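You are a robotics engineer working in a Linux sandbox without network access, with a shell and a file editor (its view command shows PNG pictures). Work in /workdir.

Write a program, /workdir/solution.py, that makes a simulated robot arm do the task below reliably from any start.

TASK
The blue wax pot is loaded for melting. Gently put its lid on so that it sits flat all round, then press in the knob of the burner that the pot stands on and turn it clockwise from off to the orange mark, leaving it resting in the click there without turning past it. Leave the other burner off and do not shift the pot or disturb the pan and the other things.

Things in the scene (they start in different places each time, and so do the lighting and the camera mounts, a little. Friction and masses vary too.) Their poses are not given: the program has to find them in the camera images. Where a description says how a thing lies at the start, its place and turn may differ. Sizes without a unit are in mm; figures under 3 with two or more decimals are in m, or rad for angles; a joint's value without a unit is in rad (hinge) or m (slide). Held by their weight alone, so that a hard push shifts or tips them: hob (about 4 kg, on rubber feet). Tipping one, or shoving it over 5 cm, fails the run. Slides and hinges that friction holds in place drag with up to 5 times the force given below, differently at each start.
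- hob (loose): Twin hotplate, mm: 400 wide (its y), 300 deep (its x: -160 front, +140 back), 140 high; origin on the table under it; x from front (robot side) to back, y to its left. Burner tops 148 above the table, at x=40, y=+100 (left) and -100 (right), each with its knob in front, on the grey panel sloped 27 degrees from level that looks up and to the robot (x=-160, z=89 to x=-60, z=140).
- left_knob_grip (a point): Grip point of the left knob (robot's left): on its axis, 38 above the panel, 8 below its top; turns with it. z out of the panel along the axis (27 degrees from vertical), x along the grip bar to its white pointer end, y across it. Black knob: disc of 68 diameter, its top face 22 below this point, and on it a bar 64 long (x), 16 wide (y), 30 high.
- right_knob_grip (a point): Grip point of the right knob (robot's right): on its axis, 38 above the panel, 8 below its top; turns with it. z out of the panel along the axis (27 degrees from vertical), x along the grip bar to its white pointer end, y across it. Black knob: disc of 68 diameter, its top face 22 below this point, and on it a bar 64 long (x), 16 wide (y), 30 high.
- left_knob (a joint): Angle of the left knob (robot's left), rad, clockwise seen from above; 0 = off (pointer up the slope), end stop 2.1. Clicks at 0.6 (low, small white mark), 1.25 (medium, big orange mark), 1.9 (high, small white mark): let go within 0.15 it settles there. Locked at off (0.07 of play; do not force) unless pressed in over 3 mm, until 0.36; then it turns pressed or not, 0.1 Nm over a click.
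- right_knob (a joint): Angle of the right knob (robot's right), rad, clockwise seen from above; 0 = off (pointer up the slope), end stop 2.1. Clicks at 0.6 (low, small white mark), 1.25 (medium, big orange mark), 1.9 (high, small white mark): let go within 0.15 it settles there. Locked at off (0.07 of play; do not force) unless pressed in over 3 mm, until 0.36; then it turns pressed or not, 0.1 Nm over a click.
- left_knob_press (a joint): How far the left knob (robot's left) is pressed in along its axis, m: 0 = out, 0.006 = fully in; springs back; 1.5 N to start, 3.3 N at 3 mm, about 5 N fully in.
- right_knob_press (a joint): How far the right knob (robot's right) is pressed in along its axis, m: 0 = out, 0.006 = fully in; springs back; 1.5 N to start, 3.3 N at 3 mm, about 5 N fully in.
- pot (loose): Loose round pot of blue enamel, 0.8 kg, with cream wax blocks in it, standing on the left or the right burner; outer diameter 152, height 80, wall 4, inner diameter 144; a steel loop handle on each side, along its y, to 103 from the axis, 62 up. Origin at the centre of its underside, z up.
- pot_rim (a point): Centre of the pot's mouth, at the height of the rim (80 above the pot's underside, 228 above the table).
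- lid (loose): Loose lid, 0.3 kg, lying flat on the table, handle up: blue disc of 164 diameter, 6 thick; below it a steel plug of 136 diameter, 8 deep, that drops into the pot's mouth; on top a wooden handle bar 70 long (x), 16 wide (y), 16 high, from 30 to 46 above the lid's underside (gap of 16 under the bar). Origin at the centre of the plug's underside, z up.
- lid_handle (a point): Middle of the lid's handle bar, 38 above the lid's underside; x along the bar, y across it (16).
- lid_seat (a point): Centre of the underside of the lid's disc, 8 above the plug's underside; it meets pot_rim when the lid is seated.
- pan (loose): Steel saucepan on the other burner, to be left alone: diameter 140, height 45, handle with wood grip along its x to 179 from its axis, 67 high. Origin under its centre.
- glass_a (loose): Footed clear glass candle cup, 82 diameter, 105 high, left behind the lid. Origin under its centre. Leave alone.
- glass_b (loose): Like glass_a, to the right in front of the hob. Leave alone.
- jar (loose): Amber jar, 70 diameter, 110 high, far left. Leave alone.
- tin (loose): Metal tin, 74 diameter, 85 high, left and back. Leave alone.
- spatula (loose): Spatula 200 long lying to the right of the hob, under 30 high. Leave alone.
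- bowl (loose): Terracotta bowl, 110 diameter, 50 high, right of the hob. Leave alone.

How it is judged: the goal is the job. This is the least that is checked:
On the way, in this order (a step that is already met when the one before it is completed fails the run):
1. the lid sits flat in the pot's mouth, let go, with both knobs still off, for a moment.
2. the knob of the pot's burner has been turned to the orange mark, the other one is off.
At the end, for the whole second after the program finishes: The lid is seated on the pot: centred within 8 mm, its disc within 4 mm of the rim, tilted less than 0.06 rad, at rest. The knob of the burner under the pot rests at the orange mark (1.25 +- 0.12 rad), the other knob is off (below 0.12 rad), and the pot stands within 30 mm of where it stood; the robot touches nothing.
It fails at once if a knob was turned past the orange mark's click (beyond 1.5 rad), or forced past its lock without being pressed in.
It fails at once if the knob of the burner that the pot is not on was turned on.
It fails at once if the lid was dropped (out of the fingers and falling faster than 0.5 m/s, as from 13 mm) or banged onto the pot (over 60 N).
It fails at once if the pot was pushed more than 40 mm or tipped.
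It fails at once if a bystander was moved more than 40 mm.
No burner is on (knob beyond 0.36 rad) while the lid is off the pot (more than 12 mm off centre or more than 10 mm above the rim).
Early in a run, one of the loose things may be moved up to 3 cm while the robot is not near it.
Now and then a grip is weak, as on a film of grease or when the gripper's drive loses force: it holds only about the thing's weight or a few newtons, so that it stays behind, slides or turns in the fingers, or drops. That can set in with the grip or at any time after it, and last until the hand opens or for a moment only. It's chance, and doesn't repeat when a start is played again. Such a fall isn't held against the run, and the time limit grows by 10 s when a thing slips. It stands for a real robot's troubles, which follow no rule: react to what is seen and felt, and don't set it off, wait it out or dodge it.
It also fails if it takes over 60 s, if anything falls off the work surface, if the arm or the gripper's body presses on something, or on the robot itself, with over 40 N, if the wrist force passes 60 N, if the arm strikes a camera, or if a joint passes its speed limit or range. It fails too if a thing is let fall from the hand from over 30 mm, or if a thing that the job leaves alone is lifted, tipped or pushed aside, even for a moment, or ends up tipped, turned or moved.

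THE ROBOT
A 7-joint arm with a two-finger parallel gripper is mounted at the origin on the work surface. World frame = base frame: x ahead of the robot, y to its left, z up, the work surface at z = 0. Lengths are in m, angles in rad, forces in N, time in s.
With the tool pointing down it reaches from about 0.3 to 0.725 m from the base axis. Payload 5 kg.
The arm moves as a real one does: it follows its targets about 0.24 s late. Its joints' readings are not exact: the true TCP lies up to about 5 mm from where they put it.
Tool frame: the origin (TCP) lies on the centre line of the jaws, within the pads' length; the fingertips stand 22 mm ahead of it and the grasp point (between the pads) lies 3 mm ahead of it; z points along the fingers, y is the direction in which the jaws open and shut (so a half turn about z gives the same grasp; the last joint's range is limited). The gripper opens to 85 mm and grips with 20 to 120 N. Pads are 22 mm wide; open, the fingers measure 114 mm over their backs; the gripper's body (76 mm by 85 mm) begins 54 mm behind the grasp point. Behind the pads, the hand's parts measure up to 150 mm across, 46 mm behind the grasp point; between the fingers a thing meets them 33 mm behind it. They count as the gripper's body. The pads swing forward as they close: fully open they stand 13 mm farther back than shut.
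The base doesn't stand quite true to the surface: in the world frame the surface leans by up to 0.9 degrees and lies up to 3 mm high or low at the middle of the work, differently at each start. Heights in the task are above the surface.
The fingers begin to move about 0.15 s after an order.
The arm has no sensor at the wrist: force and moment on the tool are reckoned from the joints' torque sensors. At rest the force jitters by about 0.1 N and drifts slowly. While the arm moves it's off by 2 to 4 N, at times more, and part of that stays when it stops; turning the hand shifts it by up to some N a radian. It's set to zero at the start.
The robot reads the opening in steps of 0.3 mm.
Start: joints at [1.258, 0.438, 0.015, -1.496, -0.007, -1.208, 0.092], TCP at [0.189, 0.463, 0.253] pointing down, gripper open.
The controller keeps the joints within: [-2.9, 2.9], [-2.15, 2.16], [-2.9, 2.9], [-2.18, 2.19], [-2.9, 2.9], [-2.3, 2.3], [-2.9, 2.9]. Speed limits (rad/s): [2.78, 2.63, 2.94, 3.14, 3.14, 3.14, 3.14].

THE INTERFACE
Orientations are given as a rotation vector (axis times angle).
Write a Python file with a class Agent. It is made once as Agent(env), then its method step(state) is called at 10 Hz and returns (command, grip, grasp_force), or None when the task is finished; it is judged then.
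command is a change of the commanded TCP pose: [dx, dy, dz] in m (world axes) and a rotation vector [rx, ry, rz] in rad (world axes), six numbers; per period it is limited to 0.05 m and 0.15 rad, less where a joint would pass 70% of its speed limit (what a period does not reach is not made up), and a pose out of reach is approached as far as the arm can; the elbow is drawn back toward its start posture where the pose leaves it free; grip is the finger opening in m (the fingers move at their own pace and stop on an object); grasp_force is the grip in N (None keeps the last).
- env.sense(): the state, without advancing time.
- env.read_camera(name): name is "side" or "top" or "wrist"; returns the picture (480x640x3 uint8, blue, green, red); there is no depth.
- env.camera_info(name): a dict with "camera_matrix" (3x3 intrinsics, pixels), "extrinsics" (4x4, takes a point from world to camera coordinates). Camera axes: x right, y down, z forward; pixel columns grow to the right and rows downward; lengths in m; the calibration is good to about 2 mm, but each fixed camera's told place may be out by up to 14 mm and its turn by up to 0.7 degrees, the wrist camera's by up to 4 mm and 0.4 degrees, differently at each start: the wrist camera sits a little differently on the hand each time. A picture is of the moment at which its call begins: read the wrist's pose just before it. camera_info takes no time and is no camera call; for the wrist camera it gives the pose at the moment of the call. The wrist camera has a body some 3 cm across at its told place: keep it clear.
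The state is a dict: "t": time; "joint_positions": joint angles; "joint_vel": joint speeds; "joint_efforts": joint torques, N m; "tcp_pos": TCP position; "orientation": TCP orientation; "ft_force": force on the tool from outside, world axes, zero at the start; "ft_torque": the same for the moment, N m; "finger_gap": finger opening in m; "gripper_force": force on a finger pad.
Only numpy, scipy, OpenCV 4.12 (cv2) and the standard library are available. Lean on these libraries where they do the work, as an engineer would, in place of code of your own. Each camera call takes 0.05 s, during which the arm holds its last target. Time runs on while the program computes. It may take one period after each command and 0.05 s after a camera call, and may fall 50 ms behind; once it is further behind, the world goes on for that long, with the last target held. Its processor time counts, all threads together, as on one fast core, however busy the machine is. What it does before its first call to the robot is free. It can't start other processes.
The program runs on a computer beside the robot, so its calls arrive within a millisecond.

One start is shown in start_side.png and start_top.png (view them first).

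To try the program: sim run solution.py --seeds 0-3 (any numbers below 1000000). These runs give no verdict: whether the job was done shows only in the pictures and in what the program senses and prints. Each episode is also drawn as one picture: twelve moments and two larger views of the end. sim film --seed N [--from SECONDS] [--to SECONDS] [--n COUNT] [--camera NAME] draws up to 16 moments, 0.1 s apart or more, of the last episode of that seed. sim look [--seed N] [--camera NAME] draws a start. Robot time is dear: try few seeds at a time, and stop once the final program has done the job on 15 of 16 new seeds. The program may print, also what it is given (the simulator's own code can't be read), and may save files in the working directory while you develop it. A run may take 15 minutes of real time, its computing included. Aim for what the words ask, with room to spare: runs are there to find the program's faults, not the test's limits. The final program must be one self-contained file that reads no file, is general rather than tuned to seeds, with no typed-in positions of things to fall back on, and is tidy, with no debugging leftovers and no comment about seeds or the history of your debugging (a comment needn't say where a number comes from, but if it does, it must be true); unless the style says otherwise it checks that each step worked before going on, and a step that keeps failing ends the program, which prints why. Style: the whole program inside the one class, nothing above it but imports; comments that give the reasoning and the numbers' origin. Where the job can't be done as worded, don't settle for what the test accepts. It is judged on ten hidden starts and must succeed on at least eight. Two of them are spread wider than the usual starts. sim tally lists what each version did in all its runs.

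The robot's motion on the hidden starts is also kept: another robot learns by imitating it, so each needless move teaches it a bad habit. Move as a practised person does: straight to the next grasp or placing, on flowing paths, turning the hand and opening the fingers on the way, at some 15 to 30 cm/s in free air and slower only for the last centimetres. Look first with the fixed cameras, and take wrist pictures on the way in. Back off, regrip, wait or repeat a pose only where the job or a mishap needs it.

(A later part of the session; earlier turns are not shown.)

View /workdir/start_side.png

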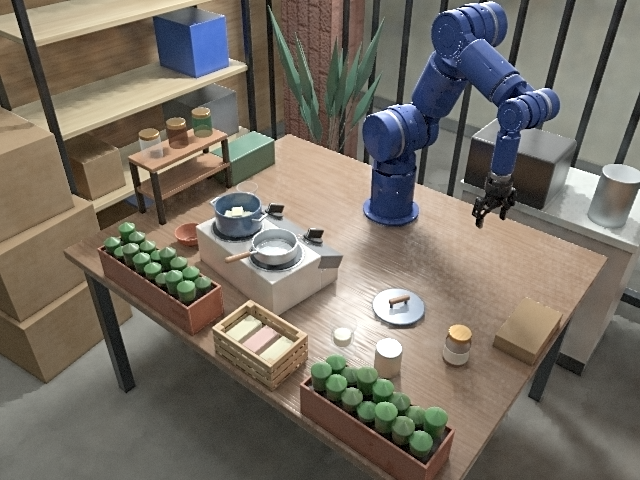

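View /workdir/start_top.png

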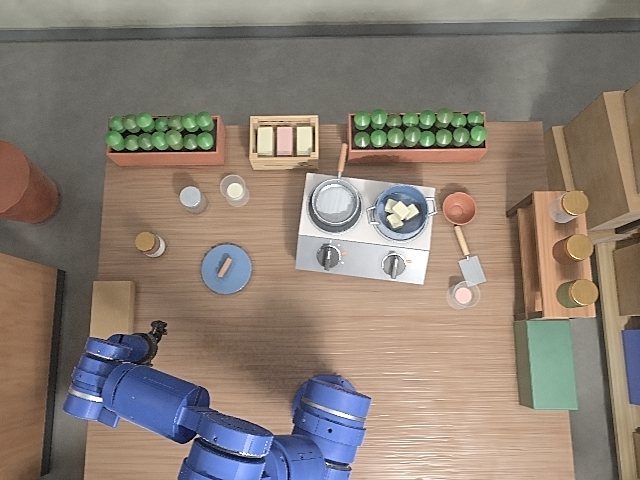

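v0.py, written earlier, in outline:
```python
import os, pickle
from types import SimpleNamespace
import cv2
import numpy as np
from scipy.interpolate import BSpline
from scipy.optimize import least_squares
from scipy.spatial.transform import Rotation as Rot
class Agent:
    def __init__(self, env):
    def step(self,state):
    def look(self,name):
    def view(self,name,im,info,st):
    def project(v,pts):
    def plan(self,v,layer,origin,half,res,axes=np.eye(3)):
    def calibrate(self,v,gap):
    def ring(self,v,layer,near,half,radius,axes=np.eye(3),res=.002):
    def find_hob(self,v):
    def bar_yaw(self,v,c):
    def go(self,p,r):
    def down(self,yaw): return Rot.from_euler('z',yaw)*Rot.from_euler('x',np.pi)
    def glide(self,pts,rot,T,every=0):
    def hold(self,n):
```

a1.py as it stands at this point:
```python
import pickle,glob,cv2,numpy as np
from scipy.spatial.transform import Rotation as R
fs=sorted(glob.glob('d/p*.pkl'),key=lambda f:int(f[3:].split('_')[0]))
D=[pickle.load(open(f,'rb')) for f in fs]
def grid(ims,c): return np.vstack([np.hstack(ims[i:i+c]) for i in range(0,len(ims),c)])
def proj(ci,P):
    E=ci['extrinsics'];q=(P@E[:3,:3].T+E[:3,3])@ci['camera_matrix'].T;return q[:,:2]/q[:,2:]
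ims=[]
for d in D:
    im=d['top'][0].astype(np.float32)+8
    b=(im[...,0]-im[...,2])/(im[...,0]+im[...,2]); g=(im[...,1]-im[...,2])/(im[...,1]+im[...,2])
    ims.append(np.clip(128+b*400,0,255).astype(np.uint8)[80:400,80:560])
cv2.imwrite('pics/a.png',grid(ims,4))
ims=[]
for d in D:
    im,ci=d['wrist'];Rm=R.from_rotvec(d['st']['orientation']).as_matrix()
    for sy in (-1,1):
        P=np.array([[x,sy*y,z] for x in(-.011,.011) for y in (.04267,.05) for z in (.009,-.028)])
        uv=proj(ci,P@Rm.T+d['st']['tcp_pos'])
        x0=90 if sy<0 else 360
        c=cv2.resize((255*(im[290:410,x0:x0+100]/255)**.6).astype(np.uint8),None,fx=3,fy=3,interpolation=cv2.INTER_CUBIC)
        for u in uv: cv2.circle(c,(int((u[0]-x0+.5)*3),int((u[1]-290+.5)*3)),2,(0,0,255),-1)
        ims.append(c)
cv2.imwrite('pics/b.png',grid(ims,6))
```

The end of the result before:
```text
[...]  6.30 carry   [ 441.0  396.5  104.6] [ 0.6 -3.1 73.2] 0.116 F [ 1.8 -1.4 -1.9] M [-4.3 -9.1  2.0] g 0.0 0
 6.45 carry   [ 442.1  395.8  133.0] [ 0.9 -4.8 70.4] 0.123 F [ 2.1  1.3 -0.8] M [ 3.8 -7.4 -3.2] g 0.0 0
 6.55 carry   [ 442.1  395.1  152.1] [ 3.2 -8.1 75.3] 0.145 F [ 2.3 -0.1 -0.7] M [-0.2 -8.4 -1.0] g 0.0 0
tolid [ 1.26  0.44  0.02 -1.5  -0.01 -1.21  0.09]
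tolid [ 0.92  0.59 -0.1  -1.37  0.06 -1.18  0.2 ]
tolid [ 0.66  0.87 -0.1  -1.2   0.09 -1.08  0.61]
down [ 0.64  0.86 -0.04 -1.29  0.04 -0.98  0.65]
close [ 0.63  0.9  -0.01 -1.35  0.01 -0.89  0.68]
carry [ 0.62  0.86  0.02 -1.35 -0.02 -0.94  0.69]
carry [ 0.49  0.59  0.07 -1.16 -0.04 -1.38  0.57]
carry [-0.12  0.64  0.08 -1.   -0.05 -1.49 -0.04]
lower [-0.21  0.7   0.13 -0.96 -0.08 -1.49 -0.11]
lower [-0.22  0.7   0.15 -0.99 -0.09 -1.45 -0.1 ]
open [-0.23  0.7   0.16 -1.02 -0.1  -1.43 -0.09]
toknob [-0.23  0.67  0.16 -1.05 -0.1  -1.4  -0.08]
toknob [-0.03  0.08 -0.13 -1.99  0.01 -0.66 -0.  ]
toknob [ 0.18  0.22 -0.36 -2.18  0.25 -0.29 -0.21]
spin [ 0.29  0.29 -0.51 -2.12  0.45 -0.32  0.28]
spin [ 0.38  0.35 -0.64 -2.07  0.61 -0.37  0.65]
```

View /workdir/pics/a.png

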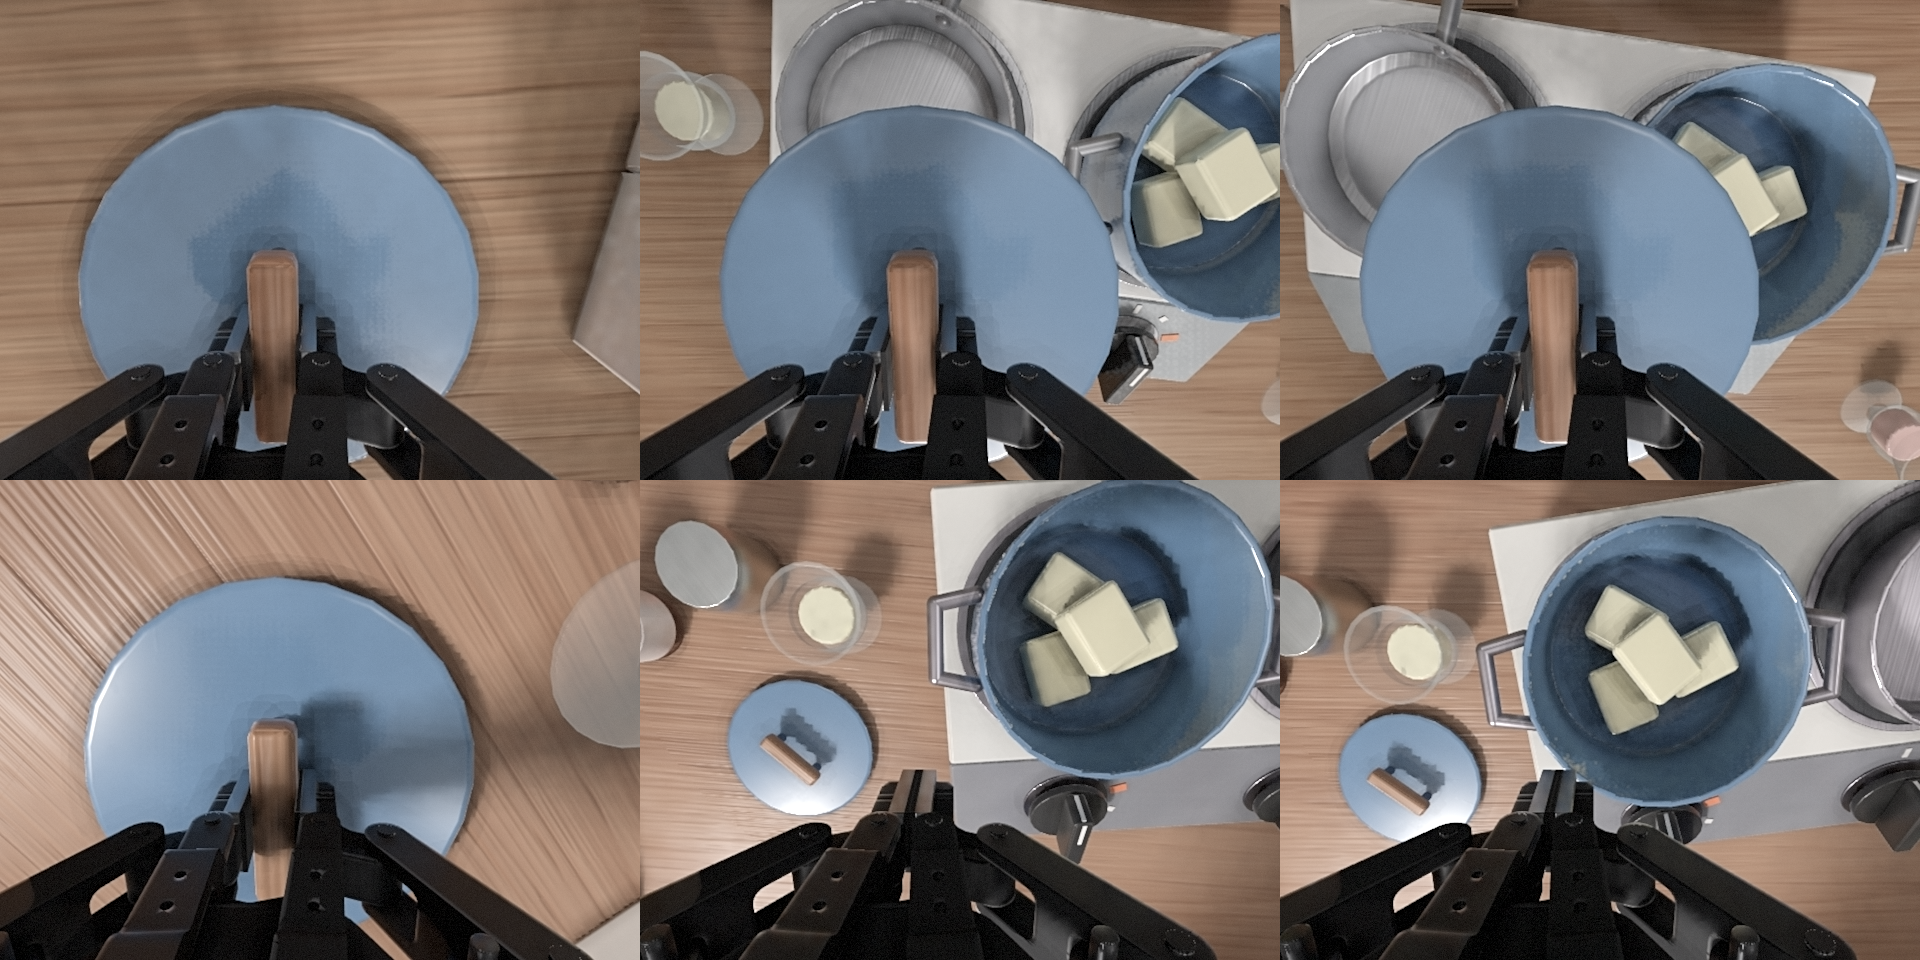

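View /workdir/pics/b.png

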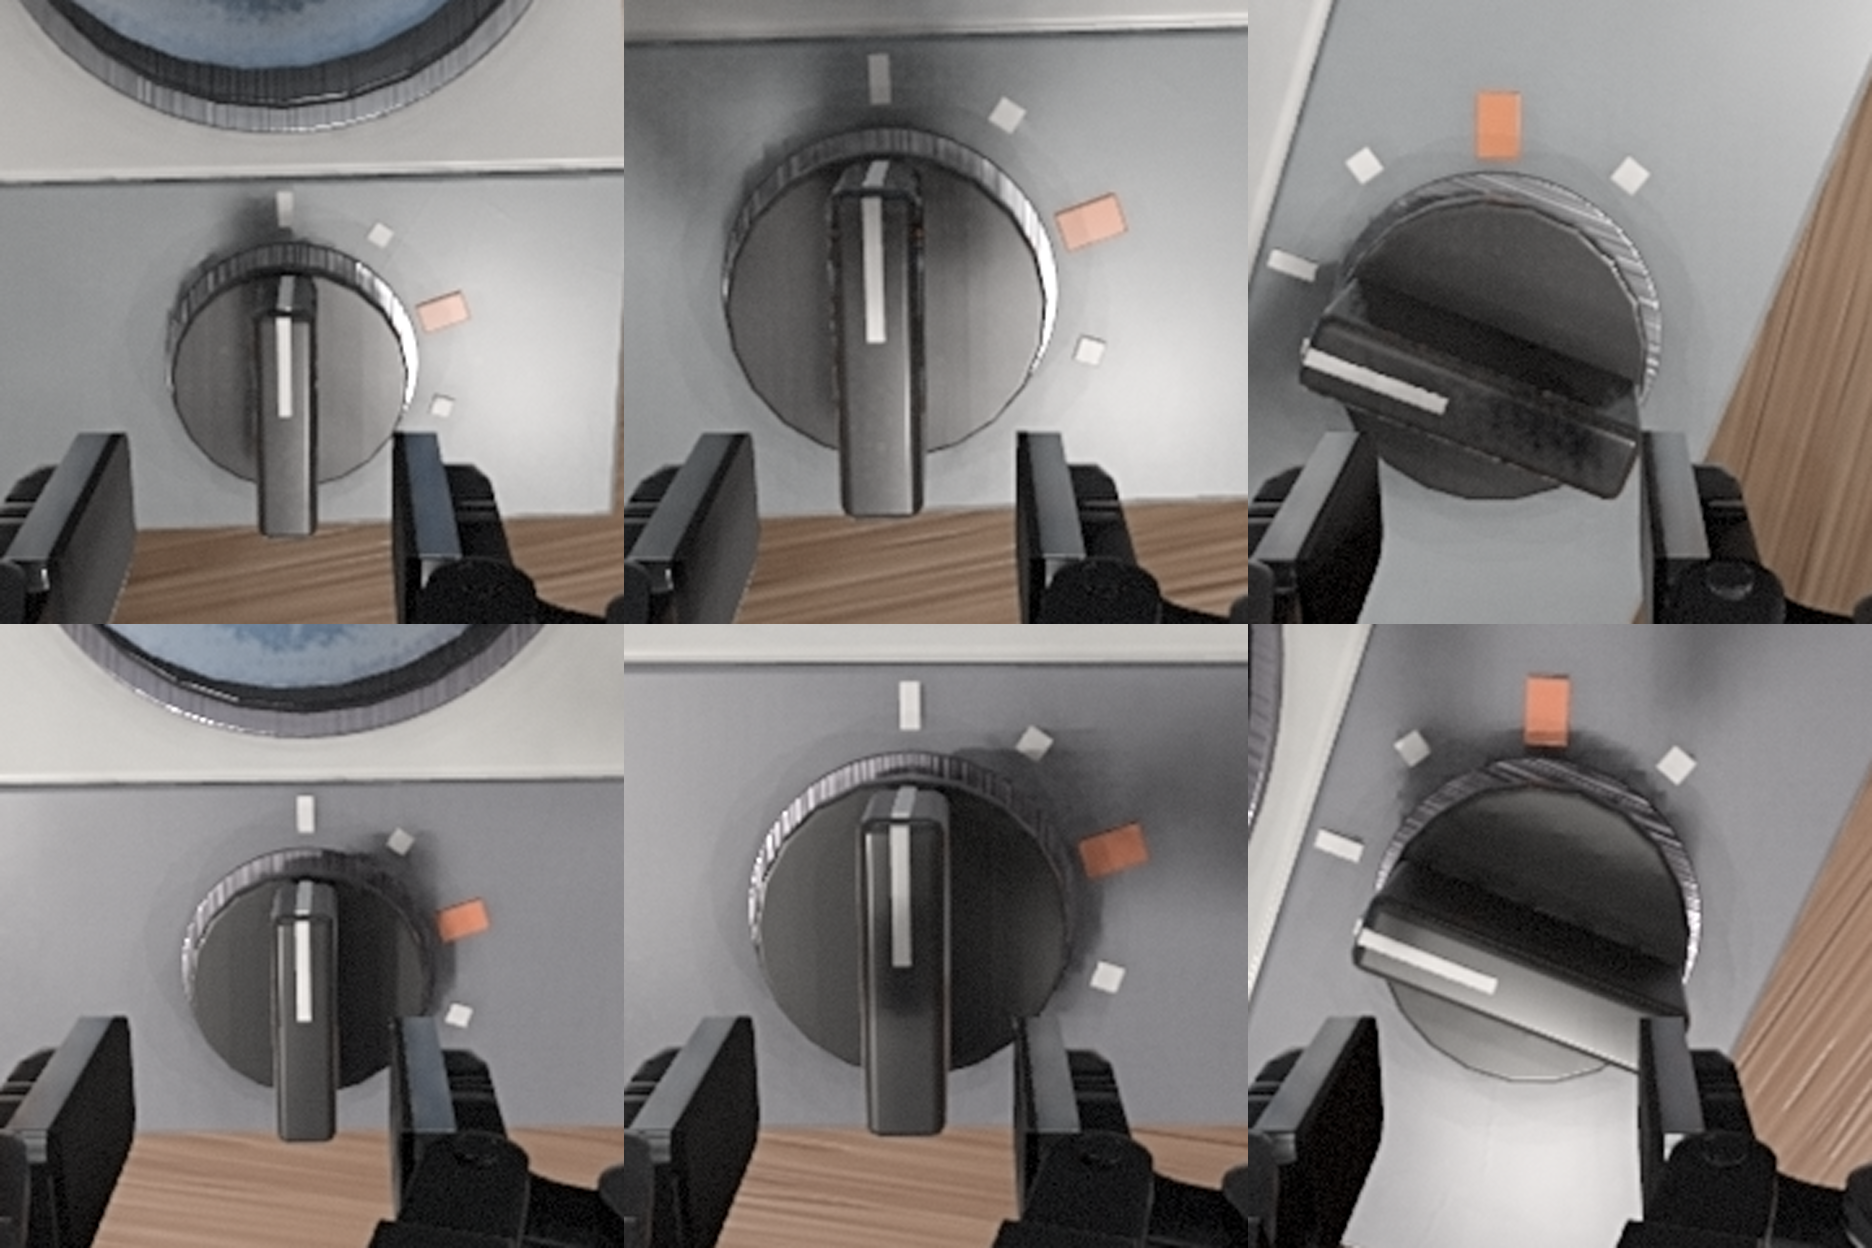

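```bash
cd /workdir; cat > kin.py <<'E'
import pickle,numpy as np,glob
from scipy.spatial.transform import Rotation as R
from scipy.optimize import least_squares
np.set_printoptions(precision=4,suppress=True,linewidth=150)
L=[l for f in('2208','2076') for l in pickle.load(open('d/r%s.pkl'%f,'rb'))[0]]
Q=np.array([l[1]['joint_positions'] for l in L]);P=np.array([l[1]['tcp_pos'] for l in L]);O=R.from_rotvec([l[1]['orientation'] for l in L])
def chain(Q):
    r=R.identity(len(Q));out=[r]
    for i,a in enumerate([[0,0,1],[0,1,0],[0,0,1],[0,-1,0],[0,0,1],[0,-1,0],[0,0,1]]):
        r=r*R.from_rotvec(Q[:,i:i+1]*a);out.append(r)
    return out
c=chain(Q);e=(c[-1].inv()*O).as_rotvec();print(e[::60])
A=np.concatenate([c[0].as_matrix()[:,:,2:]]+[c[i].as_matrix() for i in (3,5)]+[c[7].as_matrix()[:,:,2:],c[1].as_matrix()[:,:,:2],c[6].as_matrix()[:,:,:2]],2).reshape(-1,12)
x=np.linalg.lstsq(A,P.ravel(),rcond=None)[0];print(x,abs(A@x-P.ravel()).max())
for l in L[::10]: print(l[0],l[1]['joint_positions'].round(2),l[1]['tcp_pos'])
import v0
fs=sorted(glob.glob('d/p*.pkl'),key=lambda f:int(f[3:].split('_')[0]))
a=v0.Agent(None)
for f in fs:
    d=pickle.load(open(f,'rb'));v=a.view('top',*d['top'],d['st']);print(a.find_hob(v),a.ring(v,np.clip((v.blue-.09)/.05,-1,1),np.array([.5,.35,.014]),.2,.082))
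E
python3 kin.py
```

```text
[[ 0.      0.      3.1411]
 [ 0.     -0.      3.1411]
 [ 0.     -0.      3.1411]
 [-0.      0.      3.1411]
 [ 0.     -0.      3.1411]
 [-0.     -0.      3.1411]]
[ 0.331   0.     -0.0827  0.4201 -0.     -0.0299  0.3407  0.3368  0.      0.0998 -0.     -0.0299] 1.27675647831893e-15
tolid [ 1.26  0.44  0.02 -1.5  -0.01 -1.21  0.09] [0.1889 0.4626 0.2528]
tolid [ 0.92  0.59 -0.1  -1.37  0.06 -1.18  0.2 ] [0.3862 0.3766 0.2174]
tolid [ 0.66  0.87 -0.1  -1.2   0.09 -1.08  0.61] [0.5253 0.318  0.1121]
down [ 0.64  0.86 -0.04 -1.29  0.04 -0.98  0.65] [0.5158 0.3145 0.0817]
close [ 0.63  0.9  -0.01 -1.35  0.01 -0.89  0.68] [0.5055 0.3143 0.0413]
carry [ 0.62  0.86  0.02 -1.35 -0.02 -0.94  0.69] [0.5033 0.3123 0.0646]
carry [ 0.49  0.59  0.07 -1.16 -0.04 -1.38  0.57] [0.5215 0.2507 0.2782]
carry [-0.12  0.64  0.08 -1.   -0.05 -1.49 -0.04] [ 0.598  -0.0895  0.3028]
lower [-0.21  0.7   0.13 -0.96 -0.08 -1.49 -0.11] [ 0.6082 -0.136   0.2802]
lower [-0.22  0.7   0.15 -0.99 -0.09 -1.45 -0.1 ] [ 0.6081 -0.1362  0.2688]
open [-0.23  0.7   0.16 -1.02 -0.1  -1.43 -0.09] [ 0.6096 -0.1358  0.2613]
toknob [-0.23  0.67  0.16 -1.05 -0.1  -1.4  -0.08] [ 0.608  -0.1343  0.2646]
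toknob [-0.03  0.08 -0.13 -1.99  0.01 -0.66 -0.  ] [ 0.4412 -0.1124  0.2789]
toknob [ 0.18  0.22 -0.36 -2.18  0.25 -0.29 -0.21] [ 0.4165 -0.1092  0.1945]
spin [ 0.29  0.29 -0.51 -2.12  0.45 -0.32  0.28] [ 0.4175 -0.1091  0.1922]
spin [ 0.38  0.35 -0.64 -2.07  0.61 -0.37  0.65] [ 0.4171 -0.109   0.1932]
tolid [ 1.03  0.54 -0.01 -1.42  0.   -1.18 -0.07] [0.311  0.4315 0.2265]
tolid [ 0.79  0.79  0.02 -1.3  -0.02 -1.04 -0.12] [0.4486 0.3992 0.1196]
down [ 0.77  0.82  0.04 -1.34 -0.04 -0.98 -0.11] [0.4464 0.3958 0.0893]
close [ 0.78  0.88  0.05 -1.39 -0.05 -0.88 -0.09] [0.4393 0.3975 0.0429]
carry [ 0.77  0.86  0.05 -1.39 -0.05 -0.9  -0.07] [0.4377 0.3933 0.0526]
carry [ 0.75  0.63  0.02 -1.13 -0.01 -1.38  0.26] [0.4548 0.3732 0.2684]
carry [ 0.38  0.65 -0.03 -1.    0.02 -1.48  0.37] [0.5698 0.1727 0.3036]
carry [ 0.28  0.68  0.04 -1.01 -0.03 -1.45  0.32] [0.5907 0.1401 0.2787]
lower [ 0.26  0.67  0.08 -1.05 -0.05 -1.42  0.33] [0.5908 0.1399 0.2704]
lower [ 0.25  0.67  0.1  -1.09 -0.06 -1.38  0.34] [0.5909 0.1399 0.2562]
rest [ 0.24  0.68  0.11 -1.12 -0.07 -1.35  0.35] [0.5907 0.1399 0.2408]
toknob [ 0.24  0.68  0.13 -1.13 -0.08 -1.34  0.35] [0.5906 0.1398 0.2385]
toknob [ 0.37  0.34 -0.01 -1.59 -0.07 -1.    0.33] [0.5196 0.1294 0.2832]
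toknob [ 1.04  0.26 -0.58 -2.18 -0.04 -0.31  0.4 ] [0.4042 0.1179 0.2095]
spin [ 1.02  0.32 -0.59 -2.16  0.09 -0.28  0.46] [0.4083 0.1163 0.1957]
spin [ 1.13  0.42 -0.77 -2.08  0.49 -0.33  1.08] [0.4087 0.1151 0.1967]
(array([ 0.6  , -0.035,  0.   ]), np.float64(-0.1749999999999995)) (array([0.524, 0.316, 0.014]), 0.8411737680435181)
(array([ 0.595, -0.105,  0.   ]), np.float64(0.10500000000000076)) (array([0.462, 0.354, 0.014]), 0.7229701280593872)
(array([ 0.585, -0.12 ,  0.   ]), np.float64(-0.13999999999999946)) (array([0.502, 0.214, 0.014]), 1.0951156616210938)
(array([ 0.565, -0.005,  0.   ]), np.float64(-0.10499999999999943)) (array([0.498, 0.326, 0.014]), 0.7321419715881348)
(array([ 0.545, -0.05 ,  0.   ]), np.float64(-0.13999999999999946)) (array([0.47 , 0.404, 0.014]), 0.6937536597251892)
(array([0.575, 0.035, 0.   ]), np.float64(0.1400000000000008)) (array([0.448, 0.396, 0.014]), 1.037288784980774)
(array([ 0.535, -0.205,  0.   ]), np.float64(-0.034999999999999365)) (array([0.518, 0.424, 0.014]), 0.6557187438011169)
(array([ 0.555, -0.19 ,  0.   ]), np.float64(0.10500000000000076)) (array([0.496, 0.424, 0.014]), 0.8558893203735352)
(array([ 0.565, -0.065,  0.   ]), np.float64(0.07000000000000073)) (array([0.454, 0.378, 0.014]), 0.7522635459899902)
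(array([ 0.59, -0.08,  0.  ]), np.float64(-0.034999999999999365)) (array([0.534, 0.324, 0.014]), 0.5632997155189514)
(array([ 0.625, -0.035,  0.   ]), np.float64(0.07000000000000073)) (array([0.596, 0.36 , 0.014]), 0.7519977688789368)
(array([ 0.56, -0.06,  0.  ]), np.float64(0.1400000000000008)) (array([0.476, 0.394, 0.014]), 0.7205129861831665)
```

```bash
cd /workdir; cat > ik.py <<'E'
import numpy as np
from scipy.spatial.transform import Rotation as R
from scipy.optimize import lsq_linear
np.set_printoptions(precision=2,suppress=True,linewidth=170,floatmode='fixed',sign=' ')
AX=np.array([[0,0,1],[0,1,0],[0,0,1],[0,-1,0],[0,0,1],[0,-1,0],[0,0,1.]])
OFF=[[0,.0998,0],[0,0,0],[0,-.0827,.4201],[0,0,0],[0,-.0299,.3407],[0,-.0299,0],[0,0,.3368]]
LIM=np.array([2.9,2.15,2.9,2.18,2.9,2.3,2.9]);Q0=np.array([1.258,.438,.015,-1.496,-.007,-1.208,.092])
def fk(q):
    r=np.eye(3);p=np.array([0,0,.331]);Z=[];O=[]
    for i in range(7):
        Z.append(r@AX[i]);O.append(p);r=r@R.from_rotvec(AX[i]*q[i]).as_matrix();p=p+r@OFF[i]
    Z=np.array(Z);O=np.array(O)
    return p,R.from_matrix(r)*R.from_rotvec([0,0,3.1411]),np.vstack([np.cross(Z,p-O).T,Z.T]),O
def ik(q,p,r,n=6):
    for _ in range(n):
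        a,b,J,O=fk(q);e=np.r_[p-a,(r*b.inv()).as_rotvec()]
        A=np.vstack([J,.01*np.eye(7)]);d=np.zeros(7);d[2]=-.02*q[2]
        q=q+lsq_linear(A,np.r_[e,.01*d],(np.maximum(-LIM-q,-.1)-1e-9,np.minimum(LIM-q,.1)+1e-9)).x
    a,b,J,O=fk(q)
    return q,np.linalg.norm(p-a)*1e3,O
down=lambda y:R.from_euler('z',y)*R.from_euler('x',np.pi)
if __name__=='__main__':
  print(fk(Q0)[0])
  for kx,ky,hy in[(.43,.12,.14),(.44,-.11,-.17),(.40,.1,.15),(.40,0,0),(.40,-.1,-.15),(.38,.05,.2),(.38,-.05,-.2),(.38,.15,.2)]:
   for lean in (0,.25,.47):
    K=R.from_euler('z',hy)*R.from_euler('y',-.4716);k=np.array([kx,ky,.148]);n=K.apply([0,0,1])
    p0=np.array([kx+.17,ky,.3]);q=ik(np.array([0,.7,0,-1,0,-1.4,0]),p0,down(hy),30)[0]
    g=lambda th:K*R.from_euler('z',-th)*R.from_euler('y',lean)*down(0)
    for s in np.linspace(0,1,12): q,e,O=ik(q,p0+s*(k+n*.06-p0),R.from_rotvec(s*(g(0)*down(hy).inv()).as_rotvec())*down(hy))
    q,e,O=ik(q,k,g(0),15);o='%s %.1f'%(q,e)
    for th in np.linspace(0,1.25,12): q,e,O=ik(q,k,g(th))
    print(kx,ky,lean,o,'|',q,'%.1f'%e,O[3])
E
python3 ik.py
```

```text
[ 0.19  0.46  0.25]
0.43 0.12 0 [ 0.89  0.47 -0.52 -2.12  0.47 -0.17 -0.11] 0.0 | [ 0.96  0.55 -0.67 -2.05  0.83 -0.26  0.79] 0.0 [ 0.07  0.16  0.72]
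0.43 0.12 0.25 [ 0.56  0.40 -0.19 -2.01  0.03 -0.53  0.23] 0.0 | [ 0.24  0.32 -0.08 -2.11  0.70 -0.40  0.61] 0.0 [ 0.12  0.05  0.73]
0.43 0.12 0.47 [ 0.39  0.47 -0.03 -1.82  0.02 -0.86  0.21] 0.0 | [-0.02  0.40 -0.02 -2.00  0.84 -0.70  0.32] 0.0 [ 0.16  0.01  0.72]
0.44 -0.11 0 [ 0.11  0.39 -0.34 -2.12  0.61 -0.22 -0.58] 0.0 | [ 0.22  0.46 -0.52 -2.05  0.88 -0.31  0.42] 0.0 [ 0.14  0.06  0.73]
0.44 -0.11 0.25 [ 0.02  0.42 -0.21 -1.96  0.16 -0.55 -0.12] 0.0 | [-0.32  0.38 -0.12 -2.01  0.76 -0.56  0.32] 0.0 [ 0.14 -0.03  0.73]
0.44 -0.11 0.47 [-0.09  0.50 -0.09 -1.77  0.06 -0.87 -0.03] 0.0 | [-0.53  0.48 -0.06 -1.88  0.77 -0.85  0.20] 0.0 [ 0.17 -0.08  0.71]
0.4 0.1 0 [ 0.92  0.43 -0.58 -2.18  0.66 -0.17 -0.35] 0.0 | [ 0.99  0.51 -0.74 -2.12  0.98 -0.27  0.58] 0.0 [ 0.05  0.15  0.72]
0.4 0.1 0.25 [ 0.49  0.31 -0.12 -2.14 -0.03 -0.48  0.26] 0.0 | [ 0.19  0.27 -0.10 -2.18  0.76 -0.42  0.48] 0.0 [ 0.10  0.04  0.74]
0.4 0.1 0.47 [ 0.35  0.39  0.00 -1.93 -0.00 -0.81  0.20] 0.0 | [-0.09  0.36 -0.01 -2.08  0.84 -0.72  0.23] 0.0 [ 0.15  0.00  0.72]
0.4 0 0 [ 0.62  0.40 -0.61 -2.18  0.90 -0.23 -0.74] 0.0 | [ 0.68  0.48 -0.74 -2.14  1.10 -0.32  0.32] 0.0 [ 0.09  0.12  0.73]
0.4 0 0.25 [ 0.27  0.30 -0.16 -2.15  0.05 -0.48  0.08] 0.0 | [-0.09  0.27 -0.11 -2.18  0.79 -0.48  0.32] 0.0 [ 0.10  0.01  0.74]
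0.4 0 0.47 [ 0.15  0.39 -0.06 -1.95  0.03 -0.80  0.08] 0.0 | [-0.33  0.38 -0.05 -2.06  0.82 -0.78  0.15] 0.0 [ 0.15 -0.03  0.72]
0.4 -0.1 0 [ 0.19  0.35 -0.45 -2.18  0.82 -0.24 -0.82] 0.0 | [ 0.28  0.42 -0.61 -2.13  1.02 -0.32  0.24] 0.0 [ 0.12  0.07  0.73]
0.4 -0.1 0.25 [-0.01  0.32 -0.16 -2.10  0.11 -0.50 -0.09] 0.0 | [-0.38  0.30 -0.09 -2.13  0.77 -0.55  0.24] 0.0 [ 0.12 -0.03  0.73]
0.4 -0.1 0.47 [-0.09  0.41 -0.07 -1.91  0.04 -0.82 -0.03] 0.0 | [-0.56  0.42 -0.05 -1.98  0.78 -0.84  0.12] 0.0 [ 0.15 -0.08  0.72]
0.38 0.05 0 [ 0.77  0.43 -0.72 -2.18  1.14 -0.33 -1.08] 0.0 | [ 0.80  0.46 -0.79 -2.17  1.21 -0.37  0.10] 0.0 [ 0.07  0.13  0.73]
0.38 0.05 0.25 [ 0.41  0.28 -0.19 -2.18  0.09 -0.47 -0.04] 0.0 | [ 0.06  0.28 -0.18 -2.18  0.84 -0.54  0.18] 0.0 [ 0.10  0.02  0.74]
0.38 0.05 0.47 [ 0.26  0.35 -0.03 -2.01  0.01 -0.78  0.03] 0.0 | [-0.22  0.37 -0.05 -2.07  0.80 -0.82  0.08] 0.0 [ 0.15 -0.02  0.72]
0.38 -0.05 0 [ 0.65  0.47 -0.78 -2.18  1.07 -0.27 -0.79] 0.0 | [ 0.69  0.54 -0.88 -2.16  1.22 -0.34  0.32] 0.0 [ 0.09  0.14  0.72]
0.38 -0.05 0.25 [ 0.22  0.29 -0.23 -2.18  0.04 -0.46  0.17] 0.0 | [-0.03  0.30 -0.34 -2.18  0.92 -0.49  0.28] 0.0 [ 0.10  0.02  0.74]
0.38 -0.05 0.47 [ 0.04  0.36 -0.08 -1.99  0.04 -0.78  0.14] 0.0 | [-0.47  0.33 -0.06 -2.12  0.87 -0.74  0.15] 0.0 [ 0.13 -0.04  0.73]
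0.38 0.15 0 [ 1.15  0.47 -0.65 -2.18  0.62 -0.16 -0.17] 0.0 | [ 1.21  0.56 -0.80 -2.11  0.97 -0.27  0.73] 0.0 [ 0.02  0.18  0.72]
0.38 0.15 0.25 [ 0.62  0.30 -0.09 -2.16 -0.10 -0.48  0.42] 0.0 | [ 0.45  0.29 -0.21 -2.18  0.80 -0.39  0.54] 0.0 [ 0.08  0.06  0.74]
0.38 0.15 0.47 [ 0.47  0.39  0.01 -1.95 -0.01 -0.81  0.29] 0.0 | [ 0.04  0.33 -0.01 -2.12  0.88 -0.66  0.27] 0.0 [ 0.13  0.02  0.73]
```

```bash
cd /workdir; cat > a3.py <<'E'
import pickle,cv2,numpy as np,v0
from scipy.spatial.transform import Rotation as Rot
from scipy.optimize import least_squares
np.set_printoptions(precision=2,suppress=True,linewidth=170)
def rays(v,uv):
    d=np.c_[uv,np.ones(len(uv))]@np.linalg.inv(v.P[:,:3]).T
    return np.c_[np.tile(v.eye,(len(d),1)),d/np.linalg.norm(d,axis=1)[:,None]]
HAND=np.array([(0,400),(130,345),(170,285),(410,285),(440,345),(640,420)])
def edge(a,v,c,R,reach):
    t=np.linspace(0,2*np.pi,96,endpoint=False);o=np.c_[np.cos(t),np.sin(t),0*t];p=c+R*o
    k=((v.eye-p)*o).sum(1)<-.003
    uv=a.project(v,p);tn=a.project(v,p+.001*np.cross([0,0,1],o))-uv;n=np.c_[tn[:,1],-tn[:,0]];n/=np.linalg.norm(n,axis=1)[:,None]
    n*=np.sign((n*(a.project(v,p+.001*o)-uv)).sum(1))[:,None]
    k&=(uv[:,0]>12)&(uv[:,0]<628)&(uv[:,1]>12)&(uv[:,1]<np.interp(uv[:,0],*HAND.T))
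    s=np.arange(-reach,reach+.1,.25);U=(uv[:,None]+s[:,None]*n[:,None]).astype(np.float32)
    pr=cv2.remap(v.bgr[...,0]-v.bgr[...,2],U,None,1)
    from scipy.ndimage import gaussian_filter1d as gf
    g=-gf(pr,4,axis=1,order=1,mode='nearest')*4;j=g.argmax(1);k&=g.max(1)>4
    return rays(v,(uv+s[j,None]*n)[k])
def res(x,r): 
    h=r[:,:3]+r[:,3:]*((x[2]-r[:,2])/r[:,5])[:,None];return np.linalg.norm(h-x[:3],axis=1)-x[3]
def fit(a,vs,c,R,free):
    x=np.r_[c,R]
    for reach in(14,8,4):
        r=np.vstack([edge(a,v,x[:3],x[3],reach) for v in vs])
        y=least_squares(lambda y:res(y if free else np.r_[y,R],r),x if free else x[:3],loss='cauchy',f_scale=.0005,x_scale=.001).x
        x=y if free else np.r_[y,R]
    return x*1e3,len(r),np.median(abs(res(x,r)))*1e3
ims=[]
for id,lid,pot,pf,kn,yaw in(('2208',[.506,.314,.014],[.608,-.136,.228],[27,28,29],[.44,-.109,.148],-.15),('2076',[.44,.396,.014],[.591,.14,.228],[26,27,28,29,30,32,35],[.44,.115,.148],.14)):
    pics=pickle.load(open('d/r%s.pkl'%id,'rb'))[1];a=v0.Agent(None)
    a.shift=a.calibrate(a.view(*pics[1][1:]),.0853)
    V=[a.view(*p[1:]) for p in pics]
    print('lid',fit(a,V[6:16],lid,.082,1))
    for i in range(6,17): print('  ',i,fit(a,V[i:i+1],lid,.0815,0))
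    print('pot',fit(a,[V[i] for i in pf],pot,.076,1),fit(a,[V[i] for i in pf],pot,.0755,0))
    for i in pf: print('  ',i,fit(a,V[i:i+1],pot,.0755,0))
    K=Rot.from_euler('z',yaw)*Rot.from_euler('y',-.4716);n=K.apply([0,0,1]);o=np.array(kn)-.038*n
    marks=[]
    for ang in(0,.6,1.25,1.9):
        rr=[]
        for v in V[43:51]:
            c=o+K.apply([np.cos(ang),-np.sin(ang),0])*.048
            L=(v.bgr[...,2]-v.bgr[...,0]) if ang==1.25 else v.bgr.min(2)
            im,M=a.plan(v,L,o,.07,.0005,K.as_matrix())
            th=cv2.morphologyEx(im,cv2.MORPH_TOPHAT,np.ones((27,27)))
            nn,lab,st,ce=cv2.connectedComponentsWithStats((th>25).astype(np.uint8))
            P=np.c_[ce,np.ones(nn)]@M.T;d=np.linalg.norm(P-c,axis=1)+(st[:,4]<60)+(st[:,4]>900)
            if d.min()<.012: rr.append(rays(v,a.project(v,P[[d.argmin()]]))[0])
        rr=np.array(rr);s=least_squares(lambda x:np.cross(x-rr[:,:3],rr[:,3:]).ravel(),o,loss='cauchy',f_scale=.0005,x_scale=.001)
        marks.append(K.inv().apply(s.x-o));print(ang,len(rr),marks[-1]*1e3,abs(s.fun).max()*1e3)
    m=np.array(marks)[:,:2];A=np.array([0,.6,1.25,1.9])
    s=least_squares(lambda x:(x[:2]+x[[3,4,5,4],None]*np.c_[np.cos(A+x[2]),-np.sin(A+x[2])]-m).ravel(),[0,0,0,.05,.05,.05]);print(s.x*1e3,s.fun*1e3)
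    o2=o+K.apply([*s.x[:2],np.mean(np.array(marks)[:,2])]);K2=K*Rot.from_euler('z',-s.x[2]);print(o2)
    for i,h in((46,0),(46,.046),(50,0),(50,.046)):
        im=a.plan(V[i],V[i].bgr,o2+h*n,.06,.00025,K2.as_matrix())[0].astype(np.uint8)
        for r in(.034,.04,.05):cv2.circle(im,(240,240),int(r/.00025),(0,255,0))
        cv2.circle(im,(240,240),2,(0,0,255));ims.append(im)
cv2.imwrite('pics/a.png',np.vstack([np.hstack(ims[:4]),np.hstack(ims[4:])]))
E
python3 a3.py
```

View /workdir/pics/a.png

```text
lid (array([505.49, 313.81,  12.98,  82.33]), 549, np.float64(0.35383344393596916))
   6 (array([504.27, 312.33,  13.53,  81.5 ]), 65, np.float64(0.15336890503249434))
   7 (array([504.97, 312.77,  13.59,  81.5 ]), 89, np.float64(0.16831870219589928))
   8 (array([505.43, 313.57,  14.71,  81.5 ]), 91, np.float64(0.17010877488606024))
   9 (array([506.14, 313.88,  15.02,  81.5 ]), 65, np.float64(0.1567330386436916))
   10 (array([506.57, 313.84,  15.04,  81.5 ]), 41, np.float64(0.14989309151035302))
   11 (array([506.66, 313.82,  15.07,  81.5 ]), 36, np.float64(0.14059315954901425))
   12 (array([506.8 , 313.78,  15.08,  81.5 ]), 35, np.float64(0.13352560394976065))
   13 (array([506.85, 313.75,  15.11,  81.5 ]), 36, np.float64(0.14404867590502718))
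   14 (array([506.93, 313.67,  15.02,  81.5 ]), 40, np.float64(0.1277035274841326))
   15 (array([507.06, 313.55,  14.99,  81.5 ]), 49, np.float64(0.1285304927598485))
   16 (array([508.01, 314.68,  14.96,  81.5 ]), 56, np.float64(0.16646379847690823))
pot (array([ 615.67, -131.45,  224.81,   75.78]), 109, np.float64(0.19230796224140034)) (array([ 615.84, -131.34,  225.43,   75.5 ]), 109, np.float64(0.21772255127223972))
   27 (array([716.52,   8.85, 427.36,  75.5 ]), 0, np.float64(nan))
   28 (array([ 615.68, -130.48,  226.13,   75.5 ]), 53, np.float64(0.16712539674666738))
   29 (array([ 616.06, -131.05,  226.18,   75.5 ]), 42, np.float64(0.13880656669990055))
0 8 [39.07 -3.88 19.13] 22.084287393260468
0.6 8 [ 46.77 -25.68  -2.38] 0.25223566547906073
1.25 8 [ 23.25 -43.54  -2.55] 0.25627152137160103
1.9 7 [ -6.47 -43.46  -2.83] 0.39560352825204415
[ 9.74 -1.57 17.77 29.37 44.53 44.08] [ 0.03  1.78 -0.74 -1.68 -0.36 -0.11  1.06  0.01]
[ 0.46 -0.11  0.12]
lid (array([440.07, 395.61,  13.93,  82.06]), 640, np.float64(0.2882237836006052))
   6 (array([439.89, 394.32,  14.43,  81.5 ]), 69, np.float64(0.1721682819997572))
   7 (array([440.07, 394.79,  14.26,  81.5 ]), 86, np.float64(0.19050858911186241))
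   8 (array([440.16, 395.43,  14.63,  81.5 ]), 75, np.float64(0.1706911955069862))
   9 (array([440.29, 395.85,  15.13,  81.5 ]), 66, np.float64(0.16194758114011776))
   10 (array([440.41, 396.08,  15.34,  81.5 ]), 59, np.float64(0.1577906629324083))
   11 (array([440.54, 396.17,  15.48,  81.5 ]), 52, np.float64(0.1421387591184764))
   12 (array([440.62, 396.21,  15.35,  81.5 ]), 57, np.float64(0.13433655926899102))
   13 (array([440.61, 396.23,  15.33,  81.5 ]), 57, np.float64(0.13754248975732242))
   14 (array([440.66, 396.24,  15.23,  81.5 ]), 58, np.float64(0.127745059631576))
   15 (array([440.77, 396.29,  14.98,  81.5 ]), 60, np.float64(0.12118089908789292))
   16 (array([438.43, 397.97,  14.9 ,  81.5 ]), 58, np.float64(0.14173144042661096))
pot (array([595.65, 145.47, 226.83,  75.48]), 383, np.float64(0.3256409430655721)) (array([595.64, 145.48, 226.79,  75.5 ]), 383, np.float64(0.3365357725195611))
   26 (array([595.73, 145.82, 228.92,  75.5 ]), 15, np.float64(0.13692936474413164))
   27 (array([594.99, 144.58, 225.85,  75.5 ]), 57, np.float64(0.1799085220509089))
   28 (array([595.39, 145.08, 225.94,  75.5 ]), 78, np.float64(0.1364997900278886))
   29 (array([595.7 , 145.44, 226.13,  75.5 ]), 65, np.float64(0.13418528355854664))
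   30 (array([595.84, 145.57, 226.48,  75.5 ]), 60, np.float64(0.2150221126804297))
   32 (array([596.03, 145.57, 226.75,  75.5 ]), 56, np.float64(0.2227395034739496))
   35 (array([596.27, 145.58, 226.76,  75.5 ]), 52, np.float64(0.17820173019187507))
0 8 [41.27  4.26  3.42] 0.3563335762609282
0.6 8 [ 43.87 -25.26   0.89] 11.230127902100339
1.25 8 [  9.2  -40.02   3.65] 0.676930038527146
1.9 8 [-20.49 -39.48   4.13] 0.5778447970962928
[  1.66   9.29 116.43  39.93  54.04  49.82] [ 0.05  0.4  -1.46 -0.94  2.57  0.53 -1.15  0.01]
[0.46 0.13 0.12]
numpy/_core/fromnumeric.py:3860: RuntimeWarning: Mean of empty slice.
  return _methods._mean(a, axis=axis, dtype=dtype,
numpy/_core/_methods.py:144: RuntimeWarning: invalid value encountered in scalar divide
  ret = ret.dtype.type(ret / rcount)
```

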